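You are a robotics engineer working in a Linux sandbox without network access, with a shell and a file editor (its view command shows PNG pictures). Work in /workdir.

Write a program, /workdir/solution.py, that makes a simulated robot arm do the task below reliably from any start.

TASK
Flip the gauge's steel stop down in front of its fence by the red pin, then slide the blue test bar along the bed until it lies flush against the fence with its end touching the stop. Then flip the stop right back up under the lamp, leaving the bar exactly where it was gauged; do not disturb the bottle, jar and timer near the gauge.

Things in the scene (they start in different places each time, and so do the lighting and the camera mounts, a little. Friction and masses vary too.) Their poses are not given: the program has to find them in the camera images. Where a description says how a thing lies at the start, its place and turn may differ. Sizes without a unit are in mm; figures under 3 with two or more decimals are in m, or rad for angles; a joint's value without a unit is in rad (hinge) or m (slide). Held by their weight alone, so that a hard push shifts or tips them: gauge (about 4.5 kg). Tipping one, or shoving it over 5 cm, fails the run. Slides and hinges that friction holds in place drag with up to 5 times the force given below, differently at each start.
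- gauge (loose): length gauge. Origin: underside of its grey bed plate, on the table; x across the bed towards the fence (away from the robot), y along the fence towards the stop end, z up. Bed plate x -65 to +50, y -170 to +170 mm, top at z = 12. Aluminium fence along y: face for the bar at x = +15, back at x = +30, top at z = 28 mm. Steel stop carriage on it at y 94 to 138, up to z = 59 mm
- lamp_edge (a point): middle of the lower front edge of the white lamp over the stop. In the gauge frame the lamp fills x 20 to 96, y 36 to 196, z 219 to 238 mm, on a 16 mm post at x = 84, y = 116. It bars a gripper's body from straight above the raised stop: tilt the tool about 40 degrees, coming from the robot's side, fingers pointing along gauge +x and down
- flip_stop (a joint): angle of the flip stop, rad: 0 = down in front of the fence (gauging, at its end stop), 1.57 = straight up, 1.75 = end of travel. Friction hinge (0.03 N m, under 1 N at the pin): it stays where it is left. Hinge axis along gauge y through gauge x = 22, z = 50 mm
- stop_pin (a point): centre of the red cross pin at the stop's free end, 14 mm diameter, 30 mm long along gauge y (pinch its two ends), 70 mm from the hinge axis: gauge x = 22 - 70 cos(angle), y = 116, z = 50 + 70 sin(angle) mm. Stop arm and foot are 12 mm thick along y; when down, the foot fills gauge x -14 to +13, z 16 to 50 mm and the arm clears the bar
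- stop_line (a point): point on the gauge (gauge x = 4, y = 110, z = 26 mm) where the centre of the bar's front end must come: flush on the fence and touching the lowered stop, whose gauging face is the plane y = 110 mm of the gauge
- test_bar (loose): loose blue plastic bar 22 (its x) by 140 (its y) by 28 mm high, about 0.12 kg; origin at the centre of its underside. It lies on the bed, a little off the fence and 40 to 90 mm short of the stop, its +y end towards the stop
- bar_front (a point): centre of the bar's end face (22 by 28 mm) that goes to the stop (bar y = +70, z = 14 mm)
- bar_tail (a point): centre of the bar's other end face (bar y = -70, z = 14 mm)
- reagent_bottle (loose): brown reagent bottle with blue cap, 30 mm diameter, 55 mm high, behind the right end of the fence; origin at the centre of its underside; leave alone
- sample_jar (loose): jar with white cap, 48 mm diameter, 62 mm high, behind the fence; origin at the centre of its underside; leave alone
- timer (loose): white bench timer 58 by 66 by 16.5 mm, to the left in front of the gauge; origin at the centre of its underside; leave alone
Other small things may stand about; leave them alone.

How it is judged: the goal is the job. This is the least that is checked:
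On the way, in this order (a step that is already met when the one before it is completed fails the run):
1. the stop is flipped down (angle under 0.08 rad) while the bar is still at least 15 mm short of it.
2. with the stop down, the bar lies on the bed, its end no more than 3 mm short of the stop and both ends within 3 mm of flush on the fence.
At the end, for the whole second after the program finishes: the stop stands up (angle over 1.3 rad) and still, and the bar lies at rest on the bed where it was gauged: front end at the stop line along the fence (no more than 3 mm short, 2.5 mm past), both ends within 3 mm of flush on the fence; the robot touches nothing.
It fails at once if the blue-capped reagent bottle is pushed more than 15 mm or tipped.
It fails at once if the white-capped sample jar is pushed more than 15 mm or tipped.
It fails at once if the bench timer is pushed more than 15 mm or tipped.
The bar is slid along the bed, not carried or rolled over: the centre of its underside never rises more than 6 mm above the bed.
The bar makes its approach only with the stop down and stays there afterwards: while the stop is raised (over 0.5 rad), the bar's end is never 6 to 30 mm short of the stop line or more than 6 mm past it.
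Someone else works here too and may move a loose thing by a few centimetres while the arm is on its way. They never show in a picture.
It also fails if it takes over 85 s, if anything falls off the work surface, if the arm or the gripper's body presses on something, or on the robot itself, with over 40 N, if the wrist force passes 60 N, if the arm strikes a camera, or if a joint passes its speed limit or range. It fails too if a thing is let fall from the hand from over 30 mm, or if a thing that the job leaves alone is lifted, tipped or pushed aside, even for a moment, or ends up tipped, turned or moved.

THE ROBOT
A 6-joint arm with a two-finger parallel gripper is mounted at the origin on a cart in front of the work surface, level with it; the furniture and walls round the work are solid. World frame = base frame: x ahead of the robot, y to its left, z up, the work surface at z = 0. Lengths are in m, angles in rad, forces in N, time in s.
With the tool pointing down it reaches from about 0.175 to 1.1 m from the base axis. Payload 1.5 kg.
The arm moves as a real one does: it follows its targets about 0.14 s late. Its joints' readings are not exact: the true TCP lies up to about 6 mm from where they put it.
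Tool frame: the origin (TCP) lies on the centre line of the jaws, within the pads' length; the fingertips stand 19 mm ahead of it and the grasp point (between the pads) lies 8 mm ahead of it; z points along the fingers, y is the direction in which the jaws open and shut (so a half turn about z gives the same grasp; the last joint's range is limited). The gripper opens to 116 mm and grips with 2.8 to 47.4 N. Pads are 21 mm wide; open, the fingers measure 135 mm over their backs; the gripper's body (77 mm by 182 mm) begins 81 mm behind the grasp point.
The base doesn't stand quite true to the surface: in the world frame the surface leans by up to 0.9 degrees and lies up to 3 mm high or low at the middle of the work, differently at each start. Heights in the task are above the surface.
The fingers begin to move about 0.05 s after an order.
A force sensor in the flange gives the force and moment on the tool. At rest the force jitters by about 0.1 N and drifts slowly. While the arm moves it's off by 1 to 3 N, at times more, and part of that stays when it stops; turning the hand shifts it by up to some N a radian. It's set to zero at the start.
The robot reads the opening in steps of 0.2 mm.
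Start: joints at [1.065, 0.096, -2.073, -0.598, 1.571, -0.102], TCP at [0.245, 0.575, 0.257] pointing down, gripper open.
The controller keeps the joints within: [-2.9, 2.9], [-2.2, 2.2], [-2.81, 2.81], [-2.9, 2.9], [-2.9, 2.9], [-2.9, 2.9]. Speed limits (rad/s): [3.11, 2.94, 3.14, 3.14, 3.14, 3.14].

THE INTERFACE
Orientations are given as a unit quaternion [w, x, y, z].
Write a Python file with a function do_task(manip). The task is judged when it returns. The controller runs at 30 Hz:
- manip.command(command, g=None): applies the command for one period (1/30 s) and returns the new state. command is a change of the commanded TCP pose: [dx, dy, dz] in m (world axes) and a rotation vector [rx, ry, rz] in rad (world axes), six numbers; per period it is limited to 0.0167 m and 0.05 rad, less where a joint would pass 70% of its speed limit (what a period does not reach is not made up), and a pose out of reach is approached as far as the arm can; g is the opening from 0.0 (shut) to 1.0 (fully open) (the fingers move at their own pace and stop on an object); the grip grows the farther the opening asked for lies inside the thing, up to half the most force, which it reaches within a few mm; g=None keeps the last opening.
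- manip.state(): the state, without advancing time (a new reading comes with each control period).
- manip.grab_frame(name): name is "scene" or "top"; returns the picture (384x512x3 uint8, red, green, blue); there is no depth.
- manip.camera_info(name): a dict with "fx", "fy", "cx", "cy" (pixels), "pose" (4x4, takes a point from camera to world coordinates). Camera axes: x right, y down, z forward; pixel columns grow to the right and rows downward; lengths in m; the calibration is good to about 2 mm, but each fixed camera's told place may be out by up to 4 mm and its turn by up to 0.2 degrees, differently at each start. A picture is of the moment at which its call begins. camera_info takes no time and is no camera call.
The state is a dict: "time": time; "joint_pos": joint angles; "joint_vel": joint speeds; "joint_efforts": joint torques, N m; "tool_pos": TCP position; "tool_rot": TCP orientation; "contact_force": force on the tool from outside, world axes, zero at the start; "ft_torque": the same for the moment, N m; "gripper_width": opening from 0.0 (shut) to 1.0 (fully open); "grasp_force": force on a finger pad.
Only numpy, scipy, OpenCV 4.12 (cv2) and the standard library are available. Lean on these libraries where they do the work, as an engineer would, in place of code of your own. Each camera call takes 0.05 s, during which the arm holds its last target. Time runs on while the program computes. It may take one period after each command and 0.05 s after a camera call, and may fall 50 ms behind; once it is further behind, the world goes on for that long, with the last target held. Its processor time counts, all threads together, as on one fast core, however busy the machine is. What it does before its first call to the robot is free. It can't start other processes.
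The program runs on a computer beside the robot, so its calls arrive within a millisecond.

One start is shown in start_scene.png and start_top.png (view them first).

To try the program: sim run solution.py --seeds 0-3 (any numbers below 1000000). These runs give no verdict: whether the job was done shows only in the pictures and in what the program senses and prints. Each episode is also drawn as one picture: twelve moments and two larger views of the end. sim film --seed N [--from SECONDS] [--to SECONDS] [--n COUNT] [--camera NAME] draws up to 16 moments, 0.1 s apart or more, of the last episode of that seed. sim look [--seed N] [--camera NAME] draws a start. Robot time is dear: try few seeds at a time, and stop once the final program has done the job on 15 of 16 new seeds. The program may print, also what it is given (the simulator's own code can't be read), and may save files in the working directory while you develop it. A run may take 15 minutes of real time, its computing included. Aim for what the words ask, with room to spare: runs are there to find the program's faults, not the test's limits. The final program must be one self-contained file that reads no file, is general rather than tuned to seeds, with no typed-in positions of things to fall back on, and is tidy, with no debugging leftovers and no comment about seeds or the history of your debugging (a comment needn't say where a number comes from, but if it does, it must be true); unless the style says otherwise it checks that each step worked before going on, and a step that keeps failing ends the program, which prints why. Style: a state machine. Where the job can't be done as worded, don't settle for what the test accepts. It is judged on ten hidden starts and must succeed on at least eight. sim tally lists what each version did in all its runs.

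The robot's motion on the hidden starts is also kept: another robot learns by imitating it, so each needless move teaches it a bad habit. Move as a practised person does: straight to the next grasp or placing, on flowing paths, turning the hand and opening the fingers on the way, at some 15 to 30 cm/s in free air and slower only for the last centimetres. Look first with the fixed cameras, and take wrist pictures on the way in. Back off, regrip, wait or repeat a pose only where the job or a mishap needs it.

View /workdir/start_scene.png

View /workdir/start_top.png

```bash
cd /workdir; ls -la; sim --help; sim run --help; sim look --help; sim film --help; nproc; python3 -c "import matplotlib; print(1)"
```

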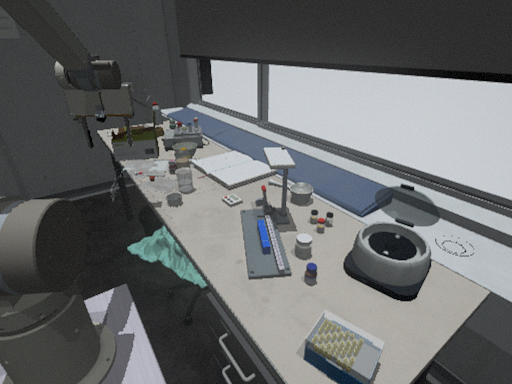

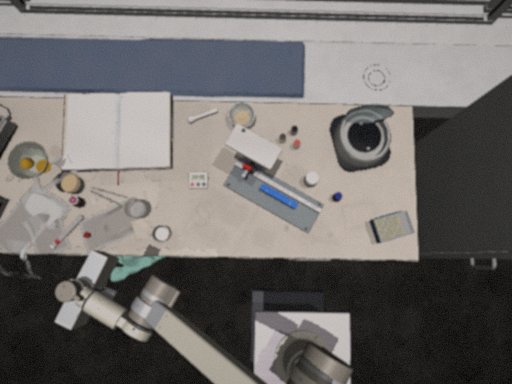

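```text
total 676
drwxr-xr-x  3 agent agent   4096 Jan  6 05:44 .
drwxr-xr-x 23 root  root    4096 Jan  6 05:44 ..
drwxr-xr-x  2 agent agent   4096 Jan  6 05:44 pics
-rw-r--r--  1 agent agent 340252 Jan  1  1970 start_scene.png
-rw-r--r--  1 agent agent 335597 Jan  1  1970 start_top.png
usage: sim [-h] {run,look,film,tally} ...

positional arguments:
  {run,look,film,tally}

options:
  -h, --help            show this help message and exit
usage: sim run [-h] [--seeds SEEDS] [--film] program

positional arguments:
  program

options:
  -h, --help     show this help message and exit
  --seeds SEEDS
  --film
usage: sim look [-h] [--seed SEED] [--camera CAMERA]

options:
  -h, --help       show this help message and exit
  --seed SEED
  --camera CAMERA
usage: sim film [-h] [--seed SEED] [--from START] [--to STOP] [--n N]
                [--camera CAMERA]

options:
  -h, --help       show this help message and exit
  --seed SEED
  --from START
  --to STOP
  --n N
  --camera CAMERA
4
Traceback (most recent call last):
  File "<string>", line 1, in <module>
    import matplotlib; print(1)
    ^^^^^^^^^^^^^^^^^
ModuleNotFoundError: No module named 'matplotlib'
```

```bash
cd /workdir; mkdir -p data; cat > cap.py <<'E'
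import numpy as np, pickle, time, os
def do_task(m):
    d={'state':m.state()}
    for n in ('scene','top'):
        d[n]=[m.grab_frame(n) for _ in range(3)]; d[n+'_info']=m.camera_info(n)
    k=len(os.listdir('/workdir/data'))
    fn='/workdir/data/c_%.5f.pkl'%d['top_info']['pose'][0][3]
    pickle.dump(d,open(fn,'wb')); print(fn)
    print(d['state'],d['top_info'],d['scene_info'])
E
time sim run cap.py --seeds 0-7; ls data pics; sim tally
```

```text
seed 0: ran (1.6 s)
  peaks (forces smoothed over 0.04 s; joint_speed as a share of its limit): {'wrist_N': 0.02, 'joint_speed': 0.0}
  printed:
    /workdir/data/c_0.36087.pkl
    {'time': 0.0, 'joint_pos': array([ 1.0654927 ,  0.09601842, -2.0738138 , -0.5974736 ,  1.57080185,
           -0.10252147]), 'joint_vel': array([ 0.00082585, -0.00059577, -0.00131734, -0.0030788 , -0.00159512,
            0.00011816]), 'joint_efforts': array([-3.97857135e-02, -2.90351956e+01,  1.62126388e+01, -2.35599361e+00,
           -4.58643883e-03,  2.41594156e-03]), 'tool_pos': array([0.24481346, 0.57458206, 0.25669116]), 'tool_rot': array([ 3.59297956e-04,  8.34259711e-01,  5.51371132e-01, -6.93616439e-04]), 'contact_force': array([0., 0., 0.]), 'ft_torque': array([-6.23532577e-05, -8.77330256e-04,  5.30706196e-04]), 'grasp_force': 0.0, 'gripper_width': 0.9992932253059819} {'fx': 420.2170353348557, 'fy': 420.2170353348557, 'cx': 262.7338399962695, 'cy': 189.85250044518946, 'pose': array([[ 0.00405255, -0.98980023,  0.14240467,  0.36087353],
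           [-0.9999733 , -0.0031451 ,  0.00659678,  0.16592155],
           [-0.00608161, -0.1424276 , -0.98978654,  1.44947002],
           [ 0.        ,  0.        ,  0.        ,  1.        ]])} {'fx': 281.94619934534165, 'fy': 281.94619934534165, 'cx': 256.83439054249897, 'cy': 193.01430049463596, 'pose': array([[ 0.82451998, -0.27838792,  0.49261239,  0.11144893],
           [-0.56487644, -0.35437871,  0.7452049 , -0.47753095],
           [-0.0328847 , -0.89270146, -0.4494471 ,  0.52299241],
           [ 0.        ,  0.        ,  0.        ,  1.        ]])}
seed 1: ran (1.6 s)
  peaks (forces smoothed over 0.04 s; joint_speed as a share of its limit): {'wrist_N': 0.02, 'joint_speed': 0.0}
  printed:
    /workdir/data/c_0.38069.pkl
    {'time': 0.0, 'joint_pos': array([ 1.06550858,  0.09601762, -2.07383181, -0.59748249,  1.57080831,
           -0.10249475]), 'joint_vel': array([-3.85765201e-04,  3.45110936e-04, -1.24474108e-03, -1.91744720e-05,
            1.74999382e-03,  1.14599677e-03]), 'joint_efforts': array([-2.67331643e-01, -2.04256587e+01,  1.63581342e+01, -2.36792701e+00,
           -3.70049716e-03,  5.39719536e-03]), 'tool_pos': array([0.24479968, 0.5745805 , 0.25668278]), 'tool_rot': array([ 3.58376018e-04,  8.34262694e-01,  5.51366612e-01, -6.98791579e-04]), 'contact_force': array([0., 0., 0.]), 'ft_torque': array([0.01016876, 0.00677878, 0.0038317 ]), 'grasp_force': 0.0, 'gripper_width': 0.9992932253059819} {'fx': 420.2170353348557, 'fy': 420.2170353348557, 'cx': 262.7338399962695, 'cy': 189.85250044518946, 'pose': array([[-0.01918257, -0.99420816,  0.10574577,  0.38069119],
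           [-0.99979299,  0.01835699, -0.00877516,  0.1677638 ],
           [ 0.00678316, -0.10589221, -0.99435448,  1.44568567],
           [ 0.        ,  0.        ,  0.        ,  1.        ]])} {'fx': 281.94619934534165, 'fy': 281.94619934534165, 'cx': 256.83439054249897, 'cy': 193.01430049463596, 'pose': array([[ 0.82216023, -0.27268738,  0.49969406,  0.13323758],
           [-0.56911993, -0.37453841,  0.73199965, -0.45490476],
           [-0.01245244, -0.88620684, -0.46312241,  0.53553767],
           [ 0.        ,  0.        ,  0.        ,  1.        ]])}
seed 2: ran (1.6 s)
  peaks (forces smoothed over 0.04 s; joint_speed as a share of its limit): {'wrist_N': 0.02, 'joint_speed': 0.0}
  printed:
    /workdir/data/c_0.34339.pkl
    {'time': 0.0, 'joint_pos': array([ 1.06551484,  0.0960303 , -2.07382028, -0.59747489,  1.5707931 ,
           -0.10248705]), 'joint_vel': array([-0.00053335, -0.00064668,  0.00104788,  0.00133359,  0.00105269,
           -0.00119421]), 'joint_efforts': array([ 1.62701977e-02, -2.91858307e+01,  1.61788316e+01, -2.35316700e+00,
           -2.61293680e-03, -4.25853261e-03]), 'tool_pos': array([0.24480083, 0.57458364, 0.25668027]), 'tool_rot': array([ 3.67144766e-04,  8.34263088e-01,  5.51366010e-01, -6.99141224e-04]), 'contact_force': array([0., 0., 0.]), 'ft_torque': array([-0.0001561 ,  0.0014773 ,  0.00111402]), 'grasp_force': 0.0, 'gripper_width': 0.9992932253059819} {'fx': 420.2170353348557, 'fy': 420.2170353348557, 'cx': 262.7338399962695, 'cy': 189.85250044518946, 'pose': array([[-0.02885635, -0.98967577,  0.14038936,  0.34338575],
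           [-0.99944252,  0.03092566,  0.01258009,  0.14471193],
           [-0.01679184, -0.13994808, -0.99001645,  1.46920445],
           [ 0.        ,  0.        ,  0.        ,  1.        ]])} {'fx': 281.94619934534165, 'fy': 281.94619934534165, 'cx': 256.83439054249897, 'cy': 193.01430049463596, 'pose': array([[ 8.26921561e-01, -2.56485531e-01,  5.00415731e-01,
             1.05884661e-01],
           [-5.62316444e-01, -3.78717835e-01,  7.35100685e-01,
            -4.80587891e-01],
           [ 9.73673144e-04, -8.89262601e-01, -4.57395975e-01,
             5.27707502e-01],
           [ 0.00000000e+00,  0.00000000e+00,  0.00000000e+00,
             1.00000000e+00]])}
seed 3: ran (1.6 s)
  peaks (forces smoothed over 0.04 s; joint_speed as a share of its limit): {'wrist_N': 0.03, 'joint_speed': 0.0}
  printed:
    /workdir/data/c_0.34096.pkl
    {'time': 0.0, 'joint_pos': array([ 1.06549802,  0.09602881, -2.07382941, -0.59747578,  1.57081013,
           -0.10250043]), 'joint_vel': array([-0.00076787,  0.0009397 ,  0.00029842,  0.00162627, -0.00040542,
           -0.00111563]), 'joint_efforts': array([ 3.00374004e-01, -2.92180099e+01,  1.61695950e+01, -2.34628789e+00,
            1.24638734e-02, -6.54167443e-04]), 'tool_pos': array([0.24480509, 0.57457756, 0.25667608]), 'tool_rot': array([ 3.61153387e-04,  8.34264036e-01,  5.51364570e-01, -7.06087720e-04]), 'contact_force': array([0., 0., 0.]), 'ft_torque': array([-0.0080053 ,  0.00125385,  0.00610264]), 'grasp_force': 0.0, 'gripper_width': 0.9992932253059819} {'fx': 420.2170353348557, 'fy': 420.2170353348557, 'cx': 262.7338399962695, 'cy': 189.85250044518946, 'pose': array([[-0.01238811, -0.9900366 ,  0.14026424,  0.34095991],
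           [-0.99987499,  0.01364342,  0.00799152,  0.15313918],
           [-0.00982558, -0.14014771, -0.99008185,  1.46056765],
           [ 0.        ,  0.        ,  0.        ,  1.        ]])} {'fx': 281.94619934534165, 'fy': 281.94619934534165, 'cx': 256.83439054249897, 'cy': 193.01430049463596, 'pose': array([[ 0.84332954, -0.21279822,  0.49346956,  0.10824428],
           [-0.53634771, -0.39063772,  0.74815326, -0.46613511],
           [ 0.03356214, -0.89561101, -0.44357017,  0.52878661],
           [ 0.        ,  0.        ,  0.        ,  1.        ]])}
seed 4: ran (1.6 s)
  peaks (forces smoothed over 0.04 s; joint_speed as a share of its limit): {'wrist_N': 0.02, 'joint_speed': 0.0}
  printed:
    /workdir/data/c_0.37724.pkl
    {'time': 0.0, 'joint_pos': array([ 1.06550854,  0.09601813, -2.07382443, -0.5974666 ,  1.57080805,
           -0.10250117]), 'joint_vel': array([-0.00025392,  0.00029859, -0.00028643, -0.00169646, -0.00108883,
            0.00058282]), 'joint_efforts': array([-1.88157815e-01, -2.04411499e+01,  2.07627994e+01, -2.36618909e+00,
           -1.16457232e-02, -3.26236754e-03]), 'tool_pos': array([0.24479982, 0.57458059, 0.25668404]), 'tool_rot': array([ 3.60575557e-04,  8.34260932e-01,  5.51369271e-01, -7.02727179e-04]), 'contact_force': array([0., 0., 0.]), 'ft_torque': array([ 0.00142008, -0.00265602,  0.01242886]), 'grasp_force': 0.0, 'gripper_width': 0.9992932253059819} {'fx': 420.2170353348557, 'fy': 420.2170353348557, 'cx': 262.7338399962695, 'cy': 189.85250044518946, 'pose': array([[-0.03132865, -0.9902461 ,  0.13576147,  0.37724231],
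           [-0.99948091,  0.03001667, -0.01170064,  0.16889285],
           [ 0.00751141, -0.13605757, -0.99067246,  1.44566456],
           [ 0.        ,  0.        ,  0.        ,  1.        ]])} {'fx': 281.94619934534165, 'fy': 281.94619934534165, 'cx': 256.83439054249897, 'cy': 193.01430049463596, 'pose': array([[ 0.82256317, -0.28281104,  0.4933637 ,  0.12779069],
           [-0.56867093, -0.40634262,  0.71519162, -0.45094498],
           [-0.00178939, -0.86885188, -0.4950689 ,  0.55819288],
           [ 0.        ,  0.        ,  0.        ,  1.        ]])}
seed 5: ran (1.6 s)
  peaks (forces smoothed over 0.04 s; joint_speed as a share of its limit): {'wrist_N': 0.02, 'joint_speed': 0.0}
  printed:
    /workdir/data/c_0.33873.pkl
    {'time': 0.0, 'joint_pos': array([ 1.06550774,  0.09602031, -2.07382071, -0.59749138,  1.57081022,
           -0.10251332]), 'joint_vel': array([ 0.00050314,  0.00168762, -0.00110751, -0.0017357 ,  0.0004526 ,
            0.00010261]), 'joint_efforts': array([-5.70525200e-02, -2.92339862e+01,  2.05345649e+01, -2.34726829e+00,
           -1.32795934e-02,  2.76809002e-03]), 'tool_pos': array([0.2448034 , 0.57458703, 0.256689  ]), 'tool_rot': array([ 3.53520490e-04,  8.34257814e-01,  5.51374008e-01, -6.91569966e-04]), 'contact_force': array([0., 0., 0.]), 'ft_torque': array([-0.01196142, -0.00420696, -0.00102048]), 'grasp_force': 0.0, 'gripper_width': 0.9992932253059819} {'fx': 420.2170353348557, 'fy': 420.2170353348557, 'cx': 262.7338399962695, 'cy': 189.85250044518946, 'pose': array([[-0.01838363, -0.98860196,  0.14942623,  0.33872949],
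           [-0.99976315,  0.01991707,  0.00877207,  0.14667066],
           [-0.01164821, -0.14922957, -0.98873396,  1.46978861],
           [ 0.        ,  0.        ,  0.        ,  1.        ]])} {'fx': 281.94619934534165, 'fy': 281.94619934534165, 'cx': 256.83439054249897, 'cy': 193.01430049463596, 'pose': array([[ 0.8107677 , -0.26249905,  0.52321122,  0.11740421],
           [-0.58500453, -0.33185598,  0.74002791, -0.45348883],
           [-0.02062585, -0.90607166, -0.42262125,  0.51898632],
           [ 0.        ,  0.        ,  0.        ,  1.        ]])}
seed 6: ran (1.6 s)
  peaks (forces smoothed over 0.04 s; joint_speed as a share of its limit): {'wrist_N': 0.02, 'joint_speed': 0.0}
  printed:
    /workdir/data/c_0.36272.pkl
    {'time': 0.0, 'joint_pos': array([ 1.06549709,  0.09600856, -2.07383005, -0.59747928,  1.57079376,
           -0.10248853]), 'joint_vel': array([-9.48565422e-04,  1.51139753e-03, -9.34463079e-05, -4.39869874e-04,
           -5.12100764e-04,  4.10398534e-04]), 'joint_efforts': array([-2.45817719e-01, -2.86193966e+01,  1.63152636e+01, -2.35716526e+00,
           -4.17340376e-03,  2.54200298e-03]), 'tool_pos': array([0.24480933, 0.57457651, 0.25668888]), 'tool_rot': array([ 3.63062102e-04,  8.34267578e-01,  5.51359227e-01, -6.92047704e-04]), 'contact_force': array([0., 0., 0.]), 'ft_torque': array([ 0.00147947, -0.00800477,  0.00551958]), 'grasp_force': 0.0, 'gripper_width': 0.9992932253059819} {'fx': 420.2170353348557, 'fy': 420.2170353348557, 'cx': 262.7338399962695, 'cy': 189.85250044518946, 'pose': array([[ 0.02290157, -0.99201648,  0.12401141,  0.36272421],
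           [-0.99972284, -0.02204742,  0.00825587,  0.14255702],
           [-0.00545583, -0.12416611, -0.99224645,  1.47444644],
           [ 0.        ,  0.        ,  0.        ,  1.        ]])} {'fx': 281.94619934534165, 'fy': 281.94619934534165, 'cx': 256.83439054249897, 'cy': 193.01430049463596, 'pose': array([[ 0.81988954, -0.28920485,  0.49410697,  0.13450215],
           [-0.57182397, -0.37105998,  0.73166374, -0.44840057],
           [-0.02825738, -0.88242566, -0.46960246,  0.55630632],
           [ 0.        ,  0.        ,  0.        ,  1.        ]])}
seed 7: ran (1.6 s)
  peaks (forces smoothed over 0.04 s; joint_speed as a share of its limit): {'wrist_N': 0.02, 'joint_speed': 0.0}
  printed:
    /workdir/data/c_0.35445.pkl
    {'time': 0.0, 'joint_pos': array([ 1.06549179,  0.09603334, -2.0738266 , -0.59749552,  1.57080446,
           -0.10251038]), 'joint_vel': array([-0.0005952 ,  0.00015238, -0.00032989,  0.00139416,  0.00191268,
           -0.00101903]), 'joint_efforts': array([ 1.04273978e-01, -2.93405894e+01,  1.61345979e+01, -2.33647524e+00,
           -4.74594414e-03, -8.21317593e-03]), 'tool_pos': array([0.24481251, 0.57458038, 0.25667821]), 'tool_rot': array([ 3.59488553e-04,  8.34263015e-01,  5.51366127e-01, -6.96784649e-04]), 'contact_force': array([0., 0., 0.]), 'ft_torque': array([ 0.00943302, -0.00328795, -0.00870955]), 'grasp_force': 0.0, 'gripper_width': 0.9992932253059819} {'fx': 420.2170353348557, 'fy': 420.2170353348557, 'cx': 262.7338399962695, 'cy': 189.85250044518946, 'pose': array([[-0.01668301, -0.99129859,  0.13057102,  0.35444755],
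           [-0.99977417,  0.01481945, -0.01523109,  0.15901826],
           [ 0.01316356, -0.13079563, -0.99132196,  1.4401963 ],
           [ 0.        ,  0.        ,  0.        ,  1.        ]])} {'fx': 281.94619934534165, 'fy': 281.94619934534165, 'cx': 256.83439054249897, 'cy': 193.01430049463596, 'pose': array([[ 0.80305046, -0.25746566,  0.53742106,  0.09426559],
           [-0.59572829, -0.32452176,  0.73470636, -0.47445322],
           [-0.01475683, -0.9101632 , -0.41398693,  0.51433686],
           [ 0.        ,  0.        ,  0.        ,  1.        ]])}
8 run
data:
c_0.33873.pkl
c_0.34096.pkl
c_0.34339.pkl
c_0.35445.pkl
c_0.36087.pkl
c_0.36272.pkl
c_0.37724.pkl
c_0.38069.pkl

pics:
version 1, cap.py: 8 runs, on seeds 0-7; peak wrist force 0 N, highest fall 0 mm, largest shift of a thing to be left alone 0 mm
The program as it stands hasn't run.

real	0m24.960s
user	0m0.042s
sys	0m0.004s
```

```bash
cd /workdir; i=0; for k in 0.36087 0.38069 0.34339 0.34096 0.37724 0.33873 0.36272 0.35445; do mv data/c_$k.pkl data/s$i.pkl; i=$((i+1)); done; ls data
cat > crops.py <<'E'
import numpy as np,pickle,cv2
def proj(info,P):
    T=np.linalg.inv(info['pose']);p=T[:3,:3]@P+T[:3,3];return np.array([info['fx']*p[0]/p[2]+info['cx'],info['fy']*p[1]/p[2]+info['cy']])
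for n in('top','scene'):
    t=[]
    for i in range(8):
        d=pickle.load(open(f'data/s{i}.pkl','rb'))
        u,v=proj(d[n+'_info'],np.array([.56,.1,.04])).astype(int)
        im=d[n][0]; print(n,i,np.std(d[n][0].astype(float)-d[n][1]))
        t.append(cv2.resize(im[v-85:v+85,u-85:u+85],None,fx=2.8,fy=2.8,interpolation=cv2.INTER_CUBIC))
    cv2.imwrite(f'{n}_all.png',np.vstack([np.hstack(t[:4]),np.hstack(t[4:])])[...,::-1])
E
python3 crops.py
```

View /workdir/top_all.png

View /workdir/scene_all.png

```text
s0.pkl
s1.pkl
s2.pkl
s3.pkl
s4.pkl
s5.pkl
s6.pkl
s7.pkl
top 0 4.148985281364186
top 1 4.2793966661127145
top 2 4.210715766291116
top 3 4.242774581663054
top 4 4.329362271905201
top 5 4.5057308151191355
top 6 4.66550428984018
top 7 4.715715691932838
scene 0 3.361135973619864
scene 1 3.5835731782844107
scene 2 3.6557594949100096
scene 3 3.6772045469172077
scene 4 3.634171149609583
scene 5 3.72500616950677
scene 6 3.4690983844003105
scene 7 3.5425475511620066
```

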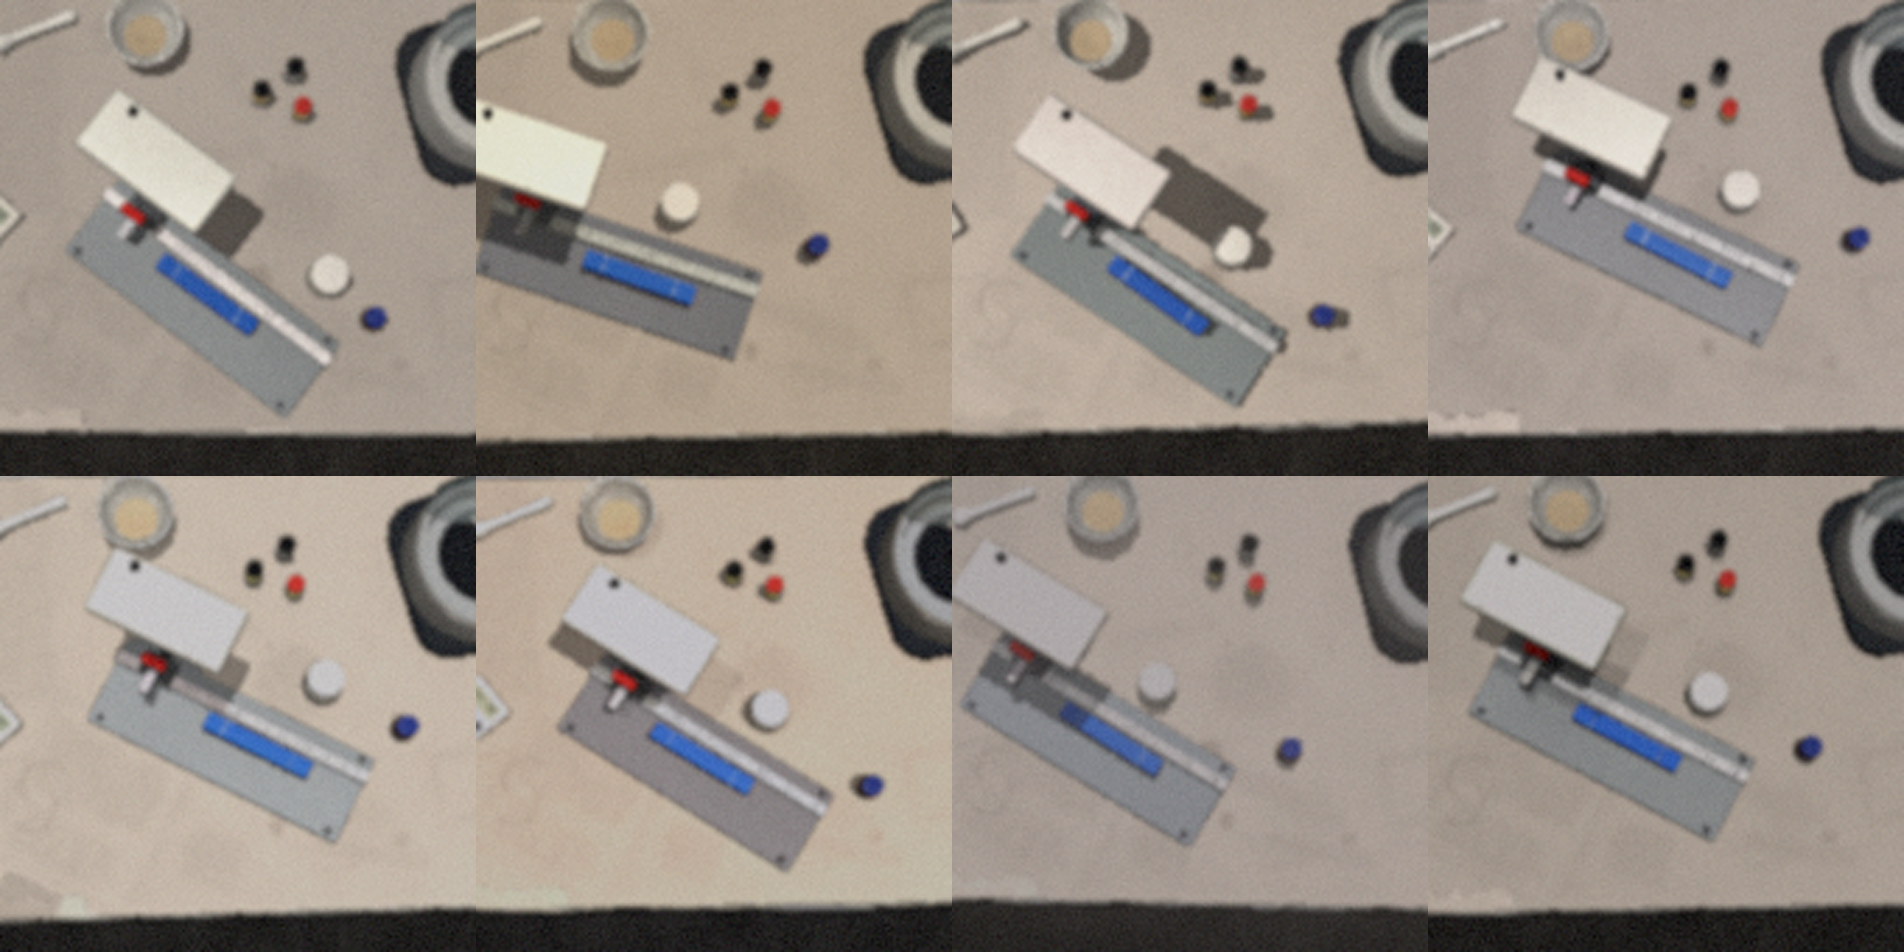

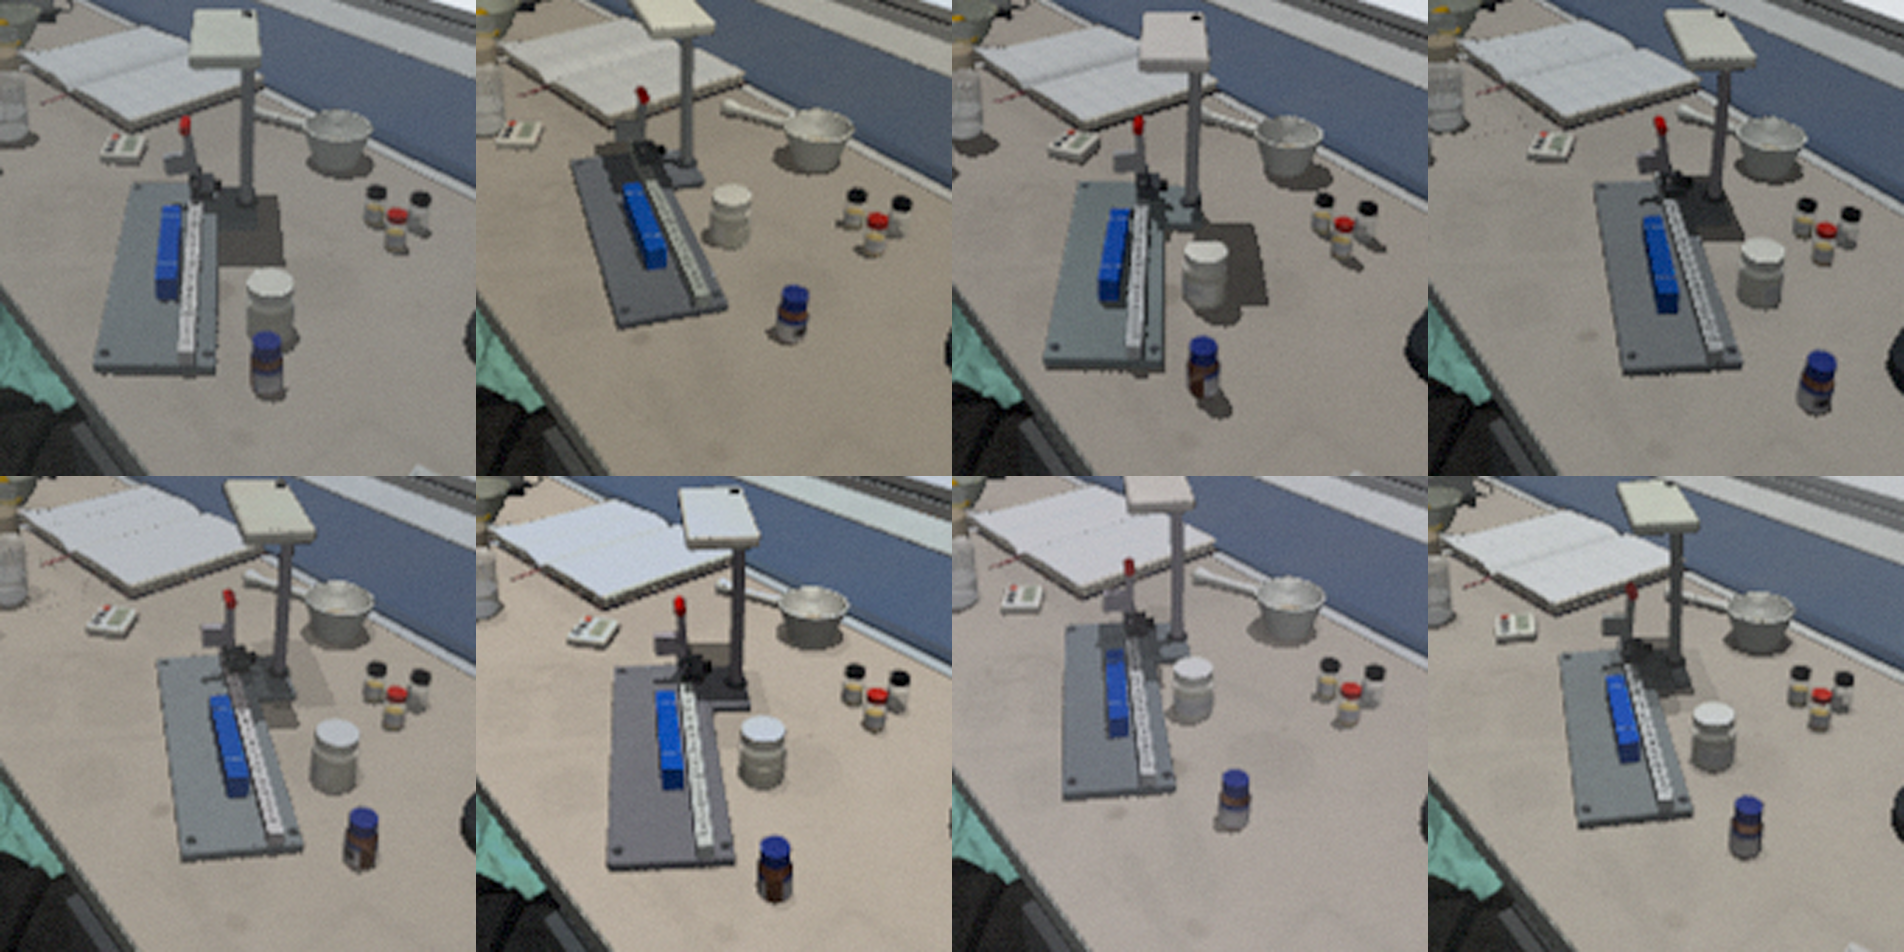

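```bash
cd /workdir; cat > vision.py <<'E'
import itertools

import cv2
import numpy as np
from scipy.interpolate import BSpline
from scipy.ndimage import map_coordinates
from scipy.optimize import least_squares
from scipy.spatial.transform import Rotation, Slerp

MM = 1e-3
DT = 1 / 30
X, Y, Z = np.eye(3)
CAMERAS = ("top", "scene")

# Boxes are (lowest corner, highest corner): the bar in its own frame, the rest in the gauge's.
BED = np.array([[-65, -170, 0], [50, 170, 12]]) * MM
FENCE = np.array([[15, -170, 12], [30, 170, 28]]) * MM
LAMP = np.array([[20, 36, 219], [96, 196, 238]]) * MM
CARRIAGE = np.array([[5, 90, 12], [55, 142, 62]]) * MM
BAR = np.array([[-11, -70, 0], [11, 70, 28]]) * MM
HINGE = np.array([22, 116, 50]) * MM
STOP_RADIUS = 70 * MM
STOP_FACE_Y = 110 * MM
PIN_LENGTH = 30 * MM
BED_TOP = BED[1, 2]
FENCE_FACE_X = FENCE[0, 0]
BAR_HALF_WIDTH, BAR_HALF_LENGTH, BAR_HEIGHT = BAR[1]


class StepFailed(Exception):
    """A step's check did not pass."""


class Pose:
    """A rigid frame; calling it takes local points to the parent frame."""

    def __init__(self, pos, rot):
        self.pos, self.rot = np.array(pos, float), np.array(rot, float)

    @classmethod
    def planar(cls, x, y, yaw, z=0.0):
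        c, s = np.cos(yaw), np.sin(yaw)
        return cls([x, y, z], [[c, -s, 0], [s, c, 0], [0, 0, 1]])

    def __call__(self, points):
        return np.asarray(points) @ self.rot.T + self.pos

    def __matmul__(self, other):
        return Pose(self(other.pos), self.rot @ other.rot)

    def local(self, points):
        return (np.asarray(points) - self.pos) @ self.rot

    @property
    def yaw(self):
        return np.arctan2(self.rot[1, 0], self.rot[0, 0])


def turn(rotvec):
    return Rotation.from_rotvec(rotvec).as_matrix()


def pin_centre(angle):
    """Centre of the red pin in the gauge frame, for one stop angle or many."""
    angle = np.asarray(angle)[..., None]
    return HINGE + STOP_RADIUS * (np.sin(angle) * Z - np.cos(angle) * X)


# ---------------------------------------------------------------- vision

class View:
    """One picture with its camera model; `shift` (pixels) absorbs the mount's error."""

    def __init__(self, image, info, shift=(0.0, 0.0)):
        self.rgb = cv2.GaussianBlur(image.astype(np.float32), (0, 0), 0.6)
        matrix = np.asarray(info["pose"])
        self.pose = Pose(matrix[:3, 3], matrix[:3, :3])
        self.focal = np.array([info["fx"], info["fy"]])
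        self.centre = np.array([info["cx"], info["cy"]])
        self.shift = np.array(shift)

    def project(self, points):
        p = self.pose.local(points)
        return p[..., :2] / p[..., 2:] * self.focal + self.centre + self.shift

    def onto_plane(self, pixels, frame, height):
        """Where the pixels' rays meet the plane z = height of `frame`, in that frame."""
        rays = np.c_[(pixels - self.centre - self.shift) / self.focal, np.ones(len(pixels))]
        rays = rays @ self.pose.rot.T @ frame.rot
        eye = frame.local(self.pose.pos)
        return eye + rays * ((height - eye[2]) / rays[:, 2:])

    def sample(self, pixels):
        """Colours at a two-dimensional array of pixel positions."""
        return cv2.remap(self.rgb, pixels.astype(np.float32), None, cv2.INTER_LINEAR,
                         borderMode=cv2.BORDER_REPLICATE)


def blueness(rgb):
    return (rgb[..., 2] - rgb[..., 0]) / (rgb[..., 2] + rgb[..., 0] + 20)


def redness(rgb):
    other = np.maximum(rgb[..., 1], rgb[..., 2])
    return (rgb[..., 0] - other) / (rgb[..., 0] + other + 20)


def colour_step(inner, outer):
    return np.linalg.norm(np.log((inner + 20) / (outer + 20)), axis=-1)


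def blue_step(inner, outer):
    return ((inner - outer) @ np.array([-1, 0, 1], np.float32)) / 150


class Edges:
    """Points on those edges of a body's boxes that one camera can see."""

    def __init__(self, view, pose, boxes, spacing, occluders=(), outline_only=False):
        self.view = view
        eye = pose.local(view.pose.pos)
        points, tangents, middles = [], [], []
        for box, axis, i, j in itertools.product(boxes, range(3), (0, 1), (0, 1)):
            a, b = (axis + 1) % 3, (axis + 2) % 3
            facing = int((eye[a] > box[i, a]) == i) + int((eye[b] > box[j, b]) == j)
            if facing == 0 or (outline_only and facing == 2):
                continue
            count = int((box[1, axis] - box[0, axis]) / spacing)
            p = np.empty((count, 3))
            p[:, axis] = np.linspace(*box[:, axis], count + 2)[1:-1]
            p[:, a], p[:, b] = box[i, a], box[j, b]
            points.append(p)
            tangents.append(np.tile(np.eye(3)[axis], (count, 1)))
            middles.append(np.tile(box.mean(0), (count, 1)))
        points, tangents, middles = map(np.vstack, (points, tangents, middles))
        seen = np.ones(len(points), bool)
        for box in occluders:
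            t = (box[:, None] - eye) / (points - eye)
            enter, leave = t.min(0).max(1), t.max(0).min(1)
            seen &= (enter > leave) | (enter > 0.9999)
        self.points = points[seen]
        pixels = self.pixels(pose)
        along = view.project(pose(self.points + MM * tangents[seen])) - pixels
        normals = along[:, ::-1] * [1, -1] / np.linalg.norm(along, axis=1, keepdims=True)
        outward = pixels - view.project(pose(middles[seen]))
        self.normals = normals * np.sign(np.sum(normals * outward, 1, keepdims=True))

    def pixels(self, pose):
        return self.view.project(pose(self.points))

    def strength(self, pixels, step):
        """Edge strength across the normals at pixels of shape (any, points, 2)."""
        return step(self.view.sample(pixels - self.normals), self.view.sample(pixels + self.normals))

    def match(self, pose, step, reach):
        """Pair each point with the best picture edge within `reach` pixels of it."""
        offsets = np.linspace(-reach, reach, 25)[:, None]
        pixels = self.pixels(pose)
        strength = self.strength(pixels + offsets[..., None] * self.normals, step)
        best = strength.argmax(0)
        self.found = (strength.max(0) > 0.08) & (best > 0) & (best < len(offsets) - 1)
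        self.matches = pixels + offsets[best] * self.normals

    def errors(self, pose, shift=0.0):
        return np.sum((self.pixels(pose) + shift - self.matches) * self.normals, 1) * self.found

    def support(self, pose):
        """Share of the points that lie on a picture edge."""
        return np.mean(self.found & (np.abs(self.errors(pose)) < 1.0))


def gauge_edges(views, pose, spacing):
    return [Edges(v, pose, (BED, FENCE, LAMP), spacing, (FENCE, LAMP, CARRIAGE), outline_only=True)
            for v in views]


def fit_planar(edge_sets, pose, step, reaches):
    """Slide and turn `pose` in its own plane until the edges lie on the pictures'."""
    for reach in reaches:
        for edges in edge_sets:
            edges.match(pose, step, reach)
        fit = least_squares(
            lambda p: np.concatenate([e.errors(pose @ Pose.planar(*p)) for e in edge_sets] + [p * 50]),
            np.zeros(3), loss="soft_l1", f_scale=0.4, x_scale=0.01, max_nfev=6)
        pose = pose @ Pose.planar(*fit.x)
    return pose


def search_gauge(views, guess, span_x, span_y, span_yaw):
    """The pose on a grid round `guess` whose edges are best borne out."""
    edge_sets = gauge_edges(views, guess, 30 * MM)
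    grid = np.array(list(itertools.product(np.arange(-span_x, span_x + MM, 4 * MM),
                                           np.arange(-span_y, span_y + MM, 4 * MM), [0.0])))
    best_score, best = -1.0, guess
    for yaw in np.arange(-span_yaw, span_yaw + 0.01, 0.025):
        score = 0.0
        for edges in edge_sets:
            points = guess(Pose.planar(0, 0, yaw)(edges.points) + grid[:, None])
            score += np.minimum(edges.strength(edges.view.project(points), colour_step), 0.3).sum(1)
        if score.max() > best_score:
            best_score, best = score.max(), guess @ Pose.planar(*grid[score.argmax(), :2], yaw)
    return best


def register_cameras(views, pose):
    """Fit the gauge's full pose together with each camera's shift, within their tolerances."""
    edge_sets = gauge_edges(views, pose, 10 * MM)
    spread = np.array([1.5 * MM, 0.005, 0.005, 0.7, 0.7, 0.7, 0.7])

    def build(p):
        return Pose([p[0], p[1], p[3]], turn([p[4], p[5], 0]) @ turn(p[2] * Z))

    def errors(p):
        shifts = p[6:].reshape(2, 2)
        misfit = [e.errors(build(p), s - e.view.shift) for e, s in zip(edge_sets, shifts)]
        misfit = np.concatenate(misfit)
        return np.r_[0.7 * misfit / (1 + (misfit / 0.5) ** 2) ** 0.25, p[3:] / spread]

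    p = np.r_[pose.pos[:2], pose.yaw, np.zeros(7)]
    for reach in (3.0, 2.0, 1.5):
        for edges in edge_sets:
            edges.match(build(p), colour_step, reach)
        p = least_squares(errors, p, x_scale=np.r_[MM, MM, 0.01, spread], max_nfev=5).x
        for view, shift in zip(views, p[6:].reshape(2, 2)):
            view.shift = shift
    return build(p), min(e.support(build(p)) for e in edge_sets)


def bar_candidates(view, frame):
    """Rough poses, in `frame`, of the blue patches that have the bar's size."""
    poses = []
    blue = blueness(view.rgb)
    for level in (0.2, 0.3):
        contours, _ = cv2.findContours((blue > level).astype(np.uint8), cv2.RETR_EXTERNAL,
                                       cv2.CHAIN_APPROX_NONE)
        for contour in contours:
            if not 30 < len(contour) < 250:
                continue
            outline = view.onto_plane(contour[:, 0], frame, BED_TOP + 0.7 * BAR_HEIGHT)
            centre, size, degrees = cv2.minAreaRect((outline[:, :2] / MM).astype(np.float32))
            if 110 < max(size) < 210 and 12 < min(size) < 50:
                yaw = np.radians(degrees) + (np.pi / 2 if size[0] > size[1] else 0)
                yaw = (yaw + np.pi / 2) % np.pi - np.pi / 2
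                poses.append(Pose.planar(centre[0] * MM, centre[1] * MM, yaw, BED_TOP))
        if poses:
            break
    return poses


def find_gauge(views):
    """Find the gauge from scratch, searching round the bar that lies on it."""
    best, best_support = None, 0.45
    for bar in bar_candidates(views[0], Pose.planar(0, 0, 0)):
        guess = bar @ Pose.planar(8 * MM, 25 * MM, 0, -BED_TOP)
        for view in views:
            view.shift = np.zeros(2)
        pose, support = register_cameras(views, search_gauge(views, guess, 24 * MM, 44 * MM, 0.2))
        if support > best_support:
            return pose, support
    raise StepFailed("no gauge with a blue bar on it shows in the pictures")


def find_bar(views, gauge):
    """The bar's pose in the gauge frame, from whichever cameras see it whole."""
    for view in views:
        for rough in bar_candidates(view, gauge):
            if np.any(rough.pos[:2] < BED[0, :2]) or np.any(rough.pos[:2] > BED[1, :2]):
                continue
            edge_sets = [Edges(v, gauge @ rough, [BAR], 5 * MM, (), outline_only=True) for v in views]
            pose = fit_planar(edge_sets, gauge @ rough, blue_step, (5.0, 3.0, 2.0))
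            sup=[e.support(pose) for e in edge_sets]
            if max(sup) > 0.6:
                return Pose(gauge.local(pose.pos), gauge.rot.T @ pose.rot),sup
    return None


def find_stop_angle(views, gauge):
    """The angle at which the pin's arc shows red, or None if it does nowhere."""
    angles = np.arange(-0.3, 2.05, 0.02)
    points = gauge(pin_centre(angles)[:, None] + np.linspace(-12, 12, 5)[:, None] * MM * Y)
    red = np.clip(redness(views[1].sample(views[1].project(points))) - 0.15, 0, None).mean(1)
    if red.max() < 0.03:
        return None
    near = np.abs(angles - angles[red.argmax()]) < 0.25
    return np.average(angles[near], weights=red[near]),red.max()
E
cat > tv.py <<'E'
from vision import *
import pickle,time
T={0:[],1:[]}
for i in range(8):
    d=pickle.load(open(f'data/s{i}.pkl','rb'))
    for k in (1,0):
        t=time.time();vs=[View(d[n][k],d[n+'_info']) for n in CAMERAS]
        g,s=find_gauge(vs);t1=time.time();b,bs=find_bar(vs,g);t2=time.time();a=find_stop_angle(vs,g)
        print(i,(g.pos*1e3).round(1),np.degrees(g.yaw).round(2),np.degrees(g.rot[:2,2]).round(2),round(s,2),[v.shift.round(1) for v in vs],'bar',(b.pos*1e3).round(1),np.degrees(b.yaw).round(1),np.round(bs,2),np.round(a,2),round(t1-t,3),round(t2-t1,3))
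    for j,v in enumerate(vs):
        c=v.project(g([0,20e-3,.07])).astype(int)-65
        im=cv2.resize(d[CAMERAS[j]][0][c[1]:c[1]+130,c[0]:c[0]+130],None,fx=4,fy=4,interpolation=cv2.INTER_CUBIC)
        for P,col in((gauge_edges([v],g,.01)[0].pixels(g),(0,255,0)),(Edges(v,g@b,[BAR],.007,(),True).pixels(g@b),(255,255,0)),([v.project(g(pin_centre(a[0])))],(0,255,255))):
            for p in P: cv2.circle(im,tuple(np.round((p-c+.5)*4-.5).astype(int).tolist()),1,col,-1)
        T[j].append(im)
cv2.imwrite('ov.png',np.vstack([np.hstack([T[j][i] for i in (1,2,6)]) for j in (0,1)])[...,::-1])
d=pickle.load(open('data/s0.pkl','rb'))
cv2.imwrite('hand.png',cv2.resize(np.mean(d['scene'],0)[30:170,30:170]*1.6,None,fx=6,fy=6,interpolation=cv2.INTER_CUBIC)[...,::-1])
E
OMP_NUM_THREADS=1 python3 tv.py
```

View /workdir/ov.png

View /workdir/hand.png

```text
0 [500.3 143.8   0.7] -36.97 [ 0.18 -0.23] 0.84 [array([ 0.1, -0.3]), array([-0.3, -0.4])] bar [-3.  -2.9 12. ] 0.9 [0.92 0.97] [1.42 0.26] 0.118 0.01
0 [500.4 144.    0.6] -37.0 [ 0.15 -0.24] 0.82 [array([ 0.1, -0.3]), array([-0.2, -0.4])] bar [-3.1 -3.1 12. ] 1.0 [0.93 0.97] [1.42 0.25] 0.134 0.01
1 [ 5.382e+02  2.182e+02 -3.000e-01] -19.81 [0.15 0.07] 0.74 [array([-0.4,  0.6]), array([0.7, 0.2])] bar [ -6.4 -28.8  12. ] -0.6 [1.   0.66] [1.66 0.47] 0.115 0.014
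1 [ 5.382e+02  2.185e+02 -3.000e-01] -19.77 [0.15 0.06] 0.75 [array([-0.5,  0.6]), array([0.7, 0.2])] bar [ -6.3 -29.1  12. ] -0.6 [1.   0.65] [1.66 0.48] 0.115 0.013
2 [ 5.004e+02  1.532e+02 -1.000e-01] -35.45 [ 0.01 -0.03] 0.84 [array([ 0.2, -0.8]), array([-0.6,  0.2])] bar [ -4.6 -10.9  12. ] -2.1 [1.   0.66] [1.51 0.55] 0.114 0.009
2 [ 5.003e+02  1.531e+02 -1.000e-01] -35.46 [ 0.   -0.04] 0.82 [array([ 0.2, -0.8]), array([-0.6,  0.1])] bar [ -4.6 -10.7  12. ] -2.0 [0.96 0.65] [1.5  0.56] 0.102 0.01
3 [ 5.627e+02  1.114e+02 -4.000e-01] -26.4 [-0.18  0.15] 0.7 [array([ 0.4, -0.4]), array([-0.3,  0.4])] bar [ -8.  -27.9  12. ] -2.8 [0.97 0.84] [1.4  0.54] 0.108 0.009
3 [ 5.629e+02  1.116e+02 -5.000e-01] -26.42 [-0.15  0.16] 0.71 [array([ 0.3, -0.4]), array([-0.3,  0.4])] bar [ -8.1 -28.2  12. ] -2.7 [0.97 0.82] [1.4  0.52] 0.111 0.01
4 [5.440e+02 1.097e+02 5.000e-01] -27.79 [0.16 0.15] 0.78 [array([0.1, 0.5]), array([ 0.3, -0.2])] bar [ -0.4 -32.9  12. ] -0.7 [0.99 0.78] [1.55 0.28] 0.105 0.013
4 [5.442e+02 1.097e+02 4.000e-01] -27.84 [0.15 0.14] 0.77 [array([0. , 0.5]), array([ 0.3, -0.2])] bar [ -0.5 -33.1  12. ] -0.6 [0.97 0.81] [1.55 0.29] 0.119 0.009
5 [ 5.151e+02  1.245e+02 -2.000e-01] -32.98 [0.06 0.08] 0.82 [array([-0.2,  0.3]), array([0.3, 0.2])] bar [-2.1 -6.9 12. ] 0.6 [1. 1.] [1.5  0.59] 0.1 0.009
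5 [ 5.151e+02  1.245e+02 -1.000e-01] -32.98 [0.05 0.06] 0.81 [array([-0.2,  0.3]), array([0.3, 0.1])] bar [-2.1 -7.  12. ] 0.7 [1. 1.] [1.5 0.6] 0.096 0.009
6 [540.8 216.9   0.9] -30.2 [0.11 0.07] 0.76 [array([0.5, 0.1]), array([-0.1, -0.5])] bar [ -1.5 -16.2  12. ] -1.1 [1. 1.] [1.6  0.23] 0.095 0.016
6 [540.9 217.3   0.8] -30.17 [0.11 0.07] 0.74 [array([0.5, 0.1]), array([-0.1, -0.5])] bar [ -1.5 -17.1  12. ] -1.1 [1. 1.] [1.6  0.23] 0.122 0.011
7 [545.4 166.7   0. ] -28.42 [-0.07 -0.04] 0.82 [array([-0.1, -0.5]), array([-0.2,  0.2])] bar [ -1.1 -18.7  12. ] -1.1 [1.   0.95] [1.68 0.19] 0.103 0.015
7 [545.3 166.8   0. ] -28.39 [-0.08 -0.03] 0.8 [array([-0.1, -0.6]), array([-0.2,  0.2])] bar [ -1.  -18.9  12. ] -1.3 [0.99 0.92] [1.68 0.19] 0.108 0.01
[ WARN:0@2.949] global loadsave.cpp:1063 imwrite_ Unsupported depth image for selected encoder is fallbacked to CV_8U.
```

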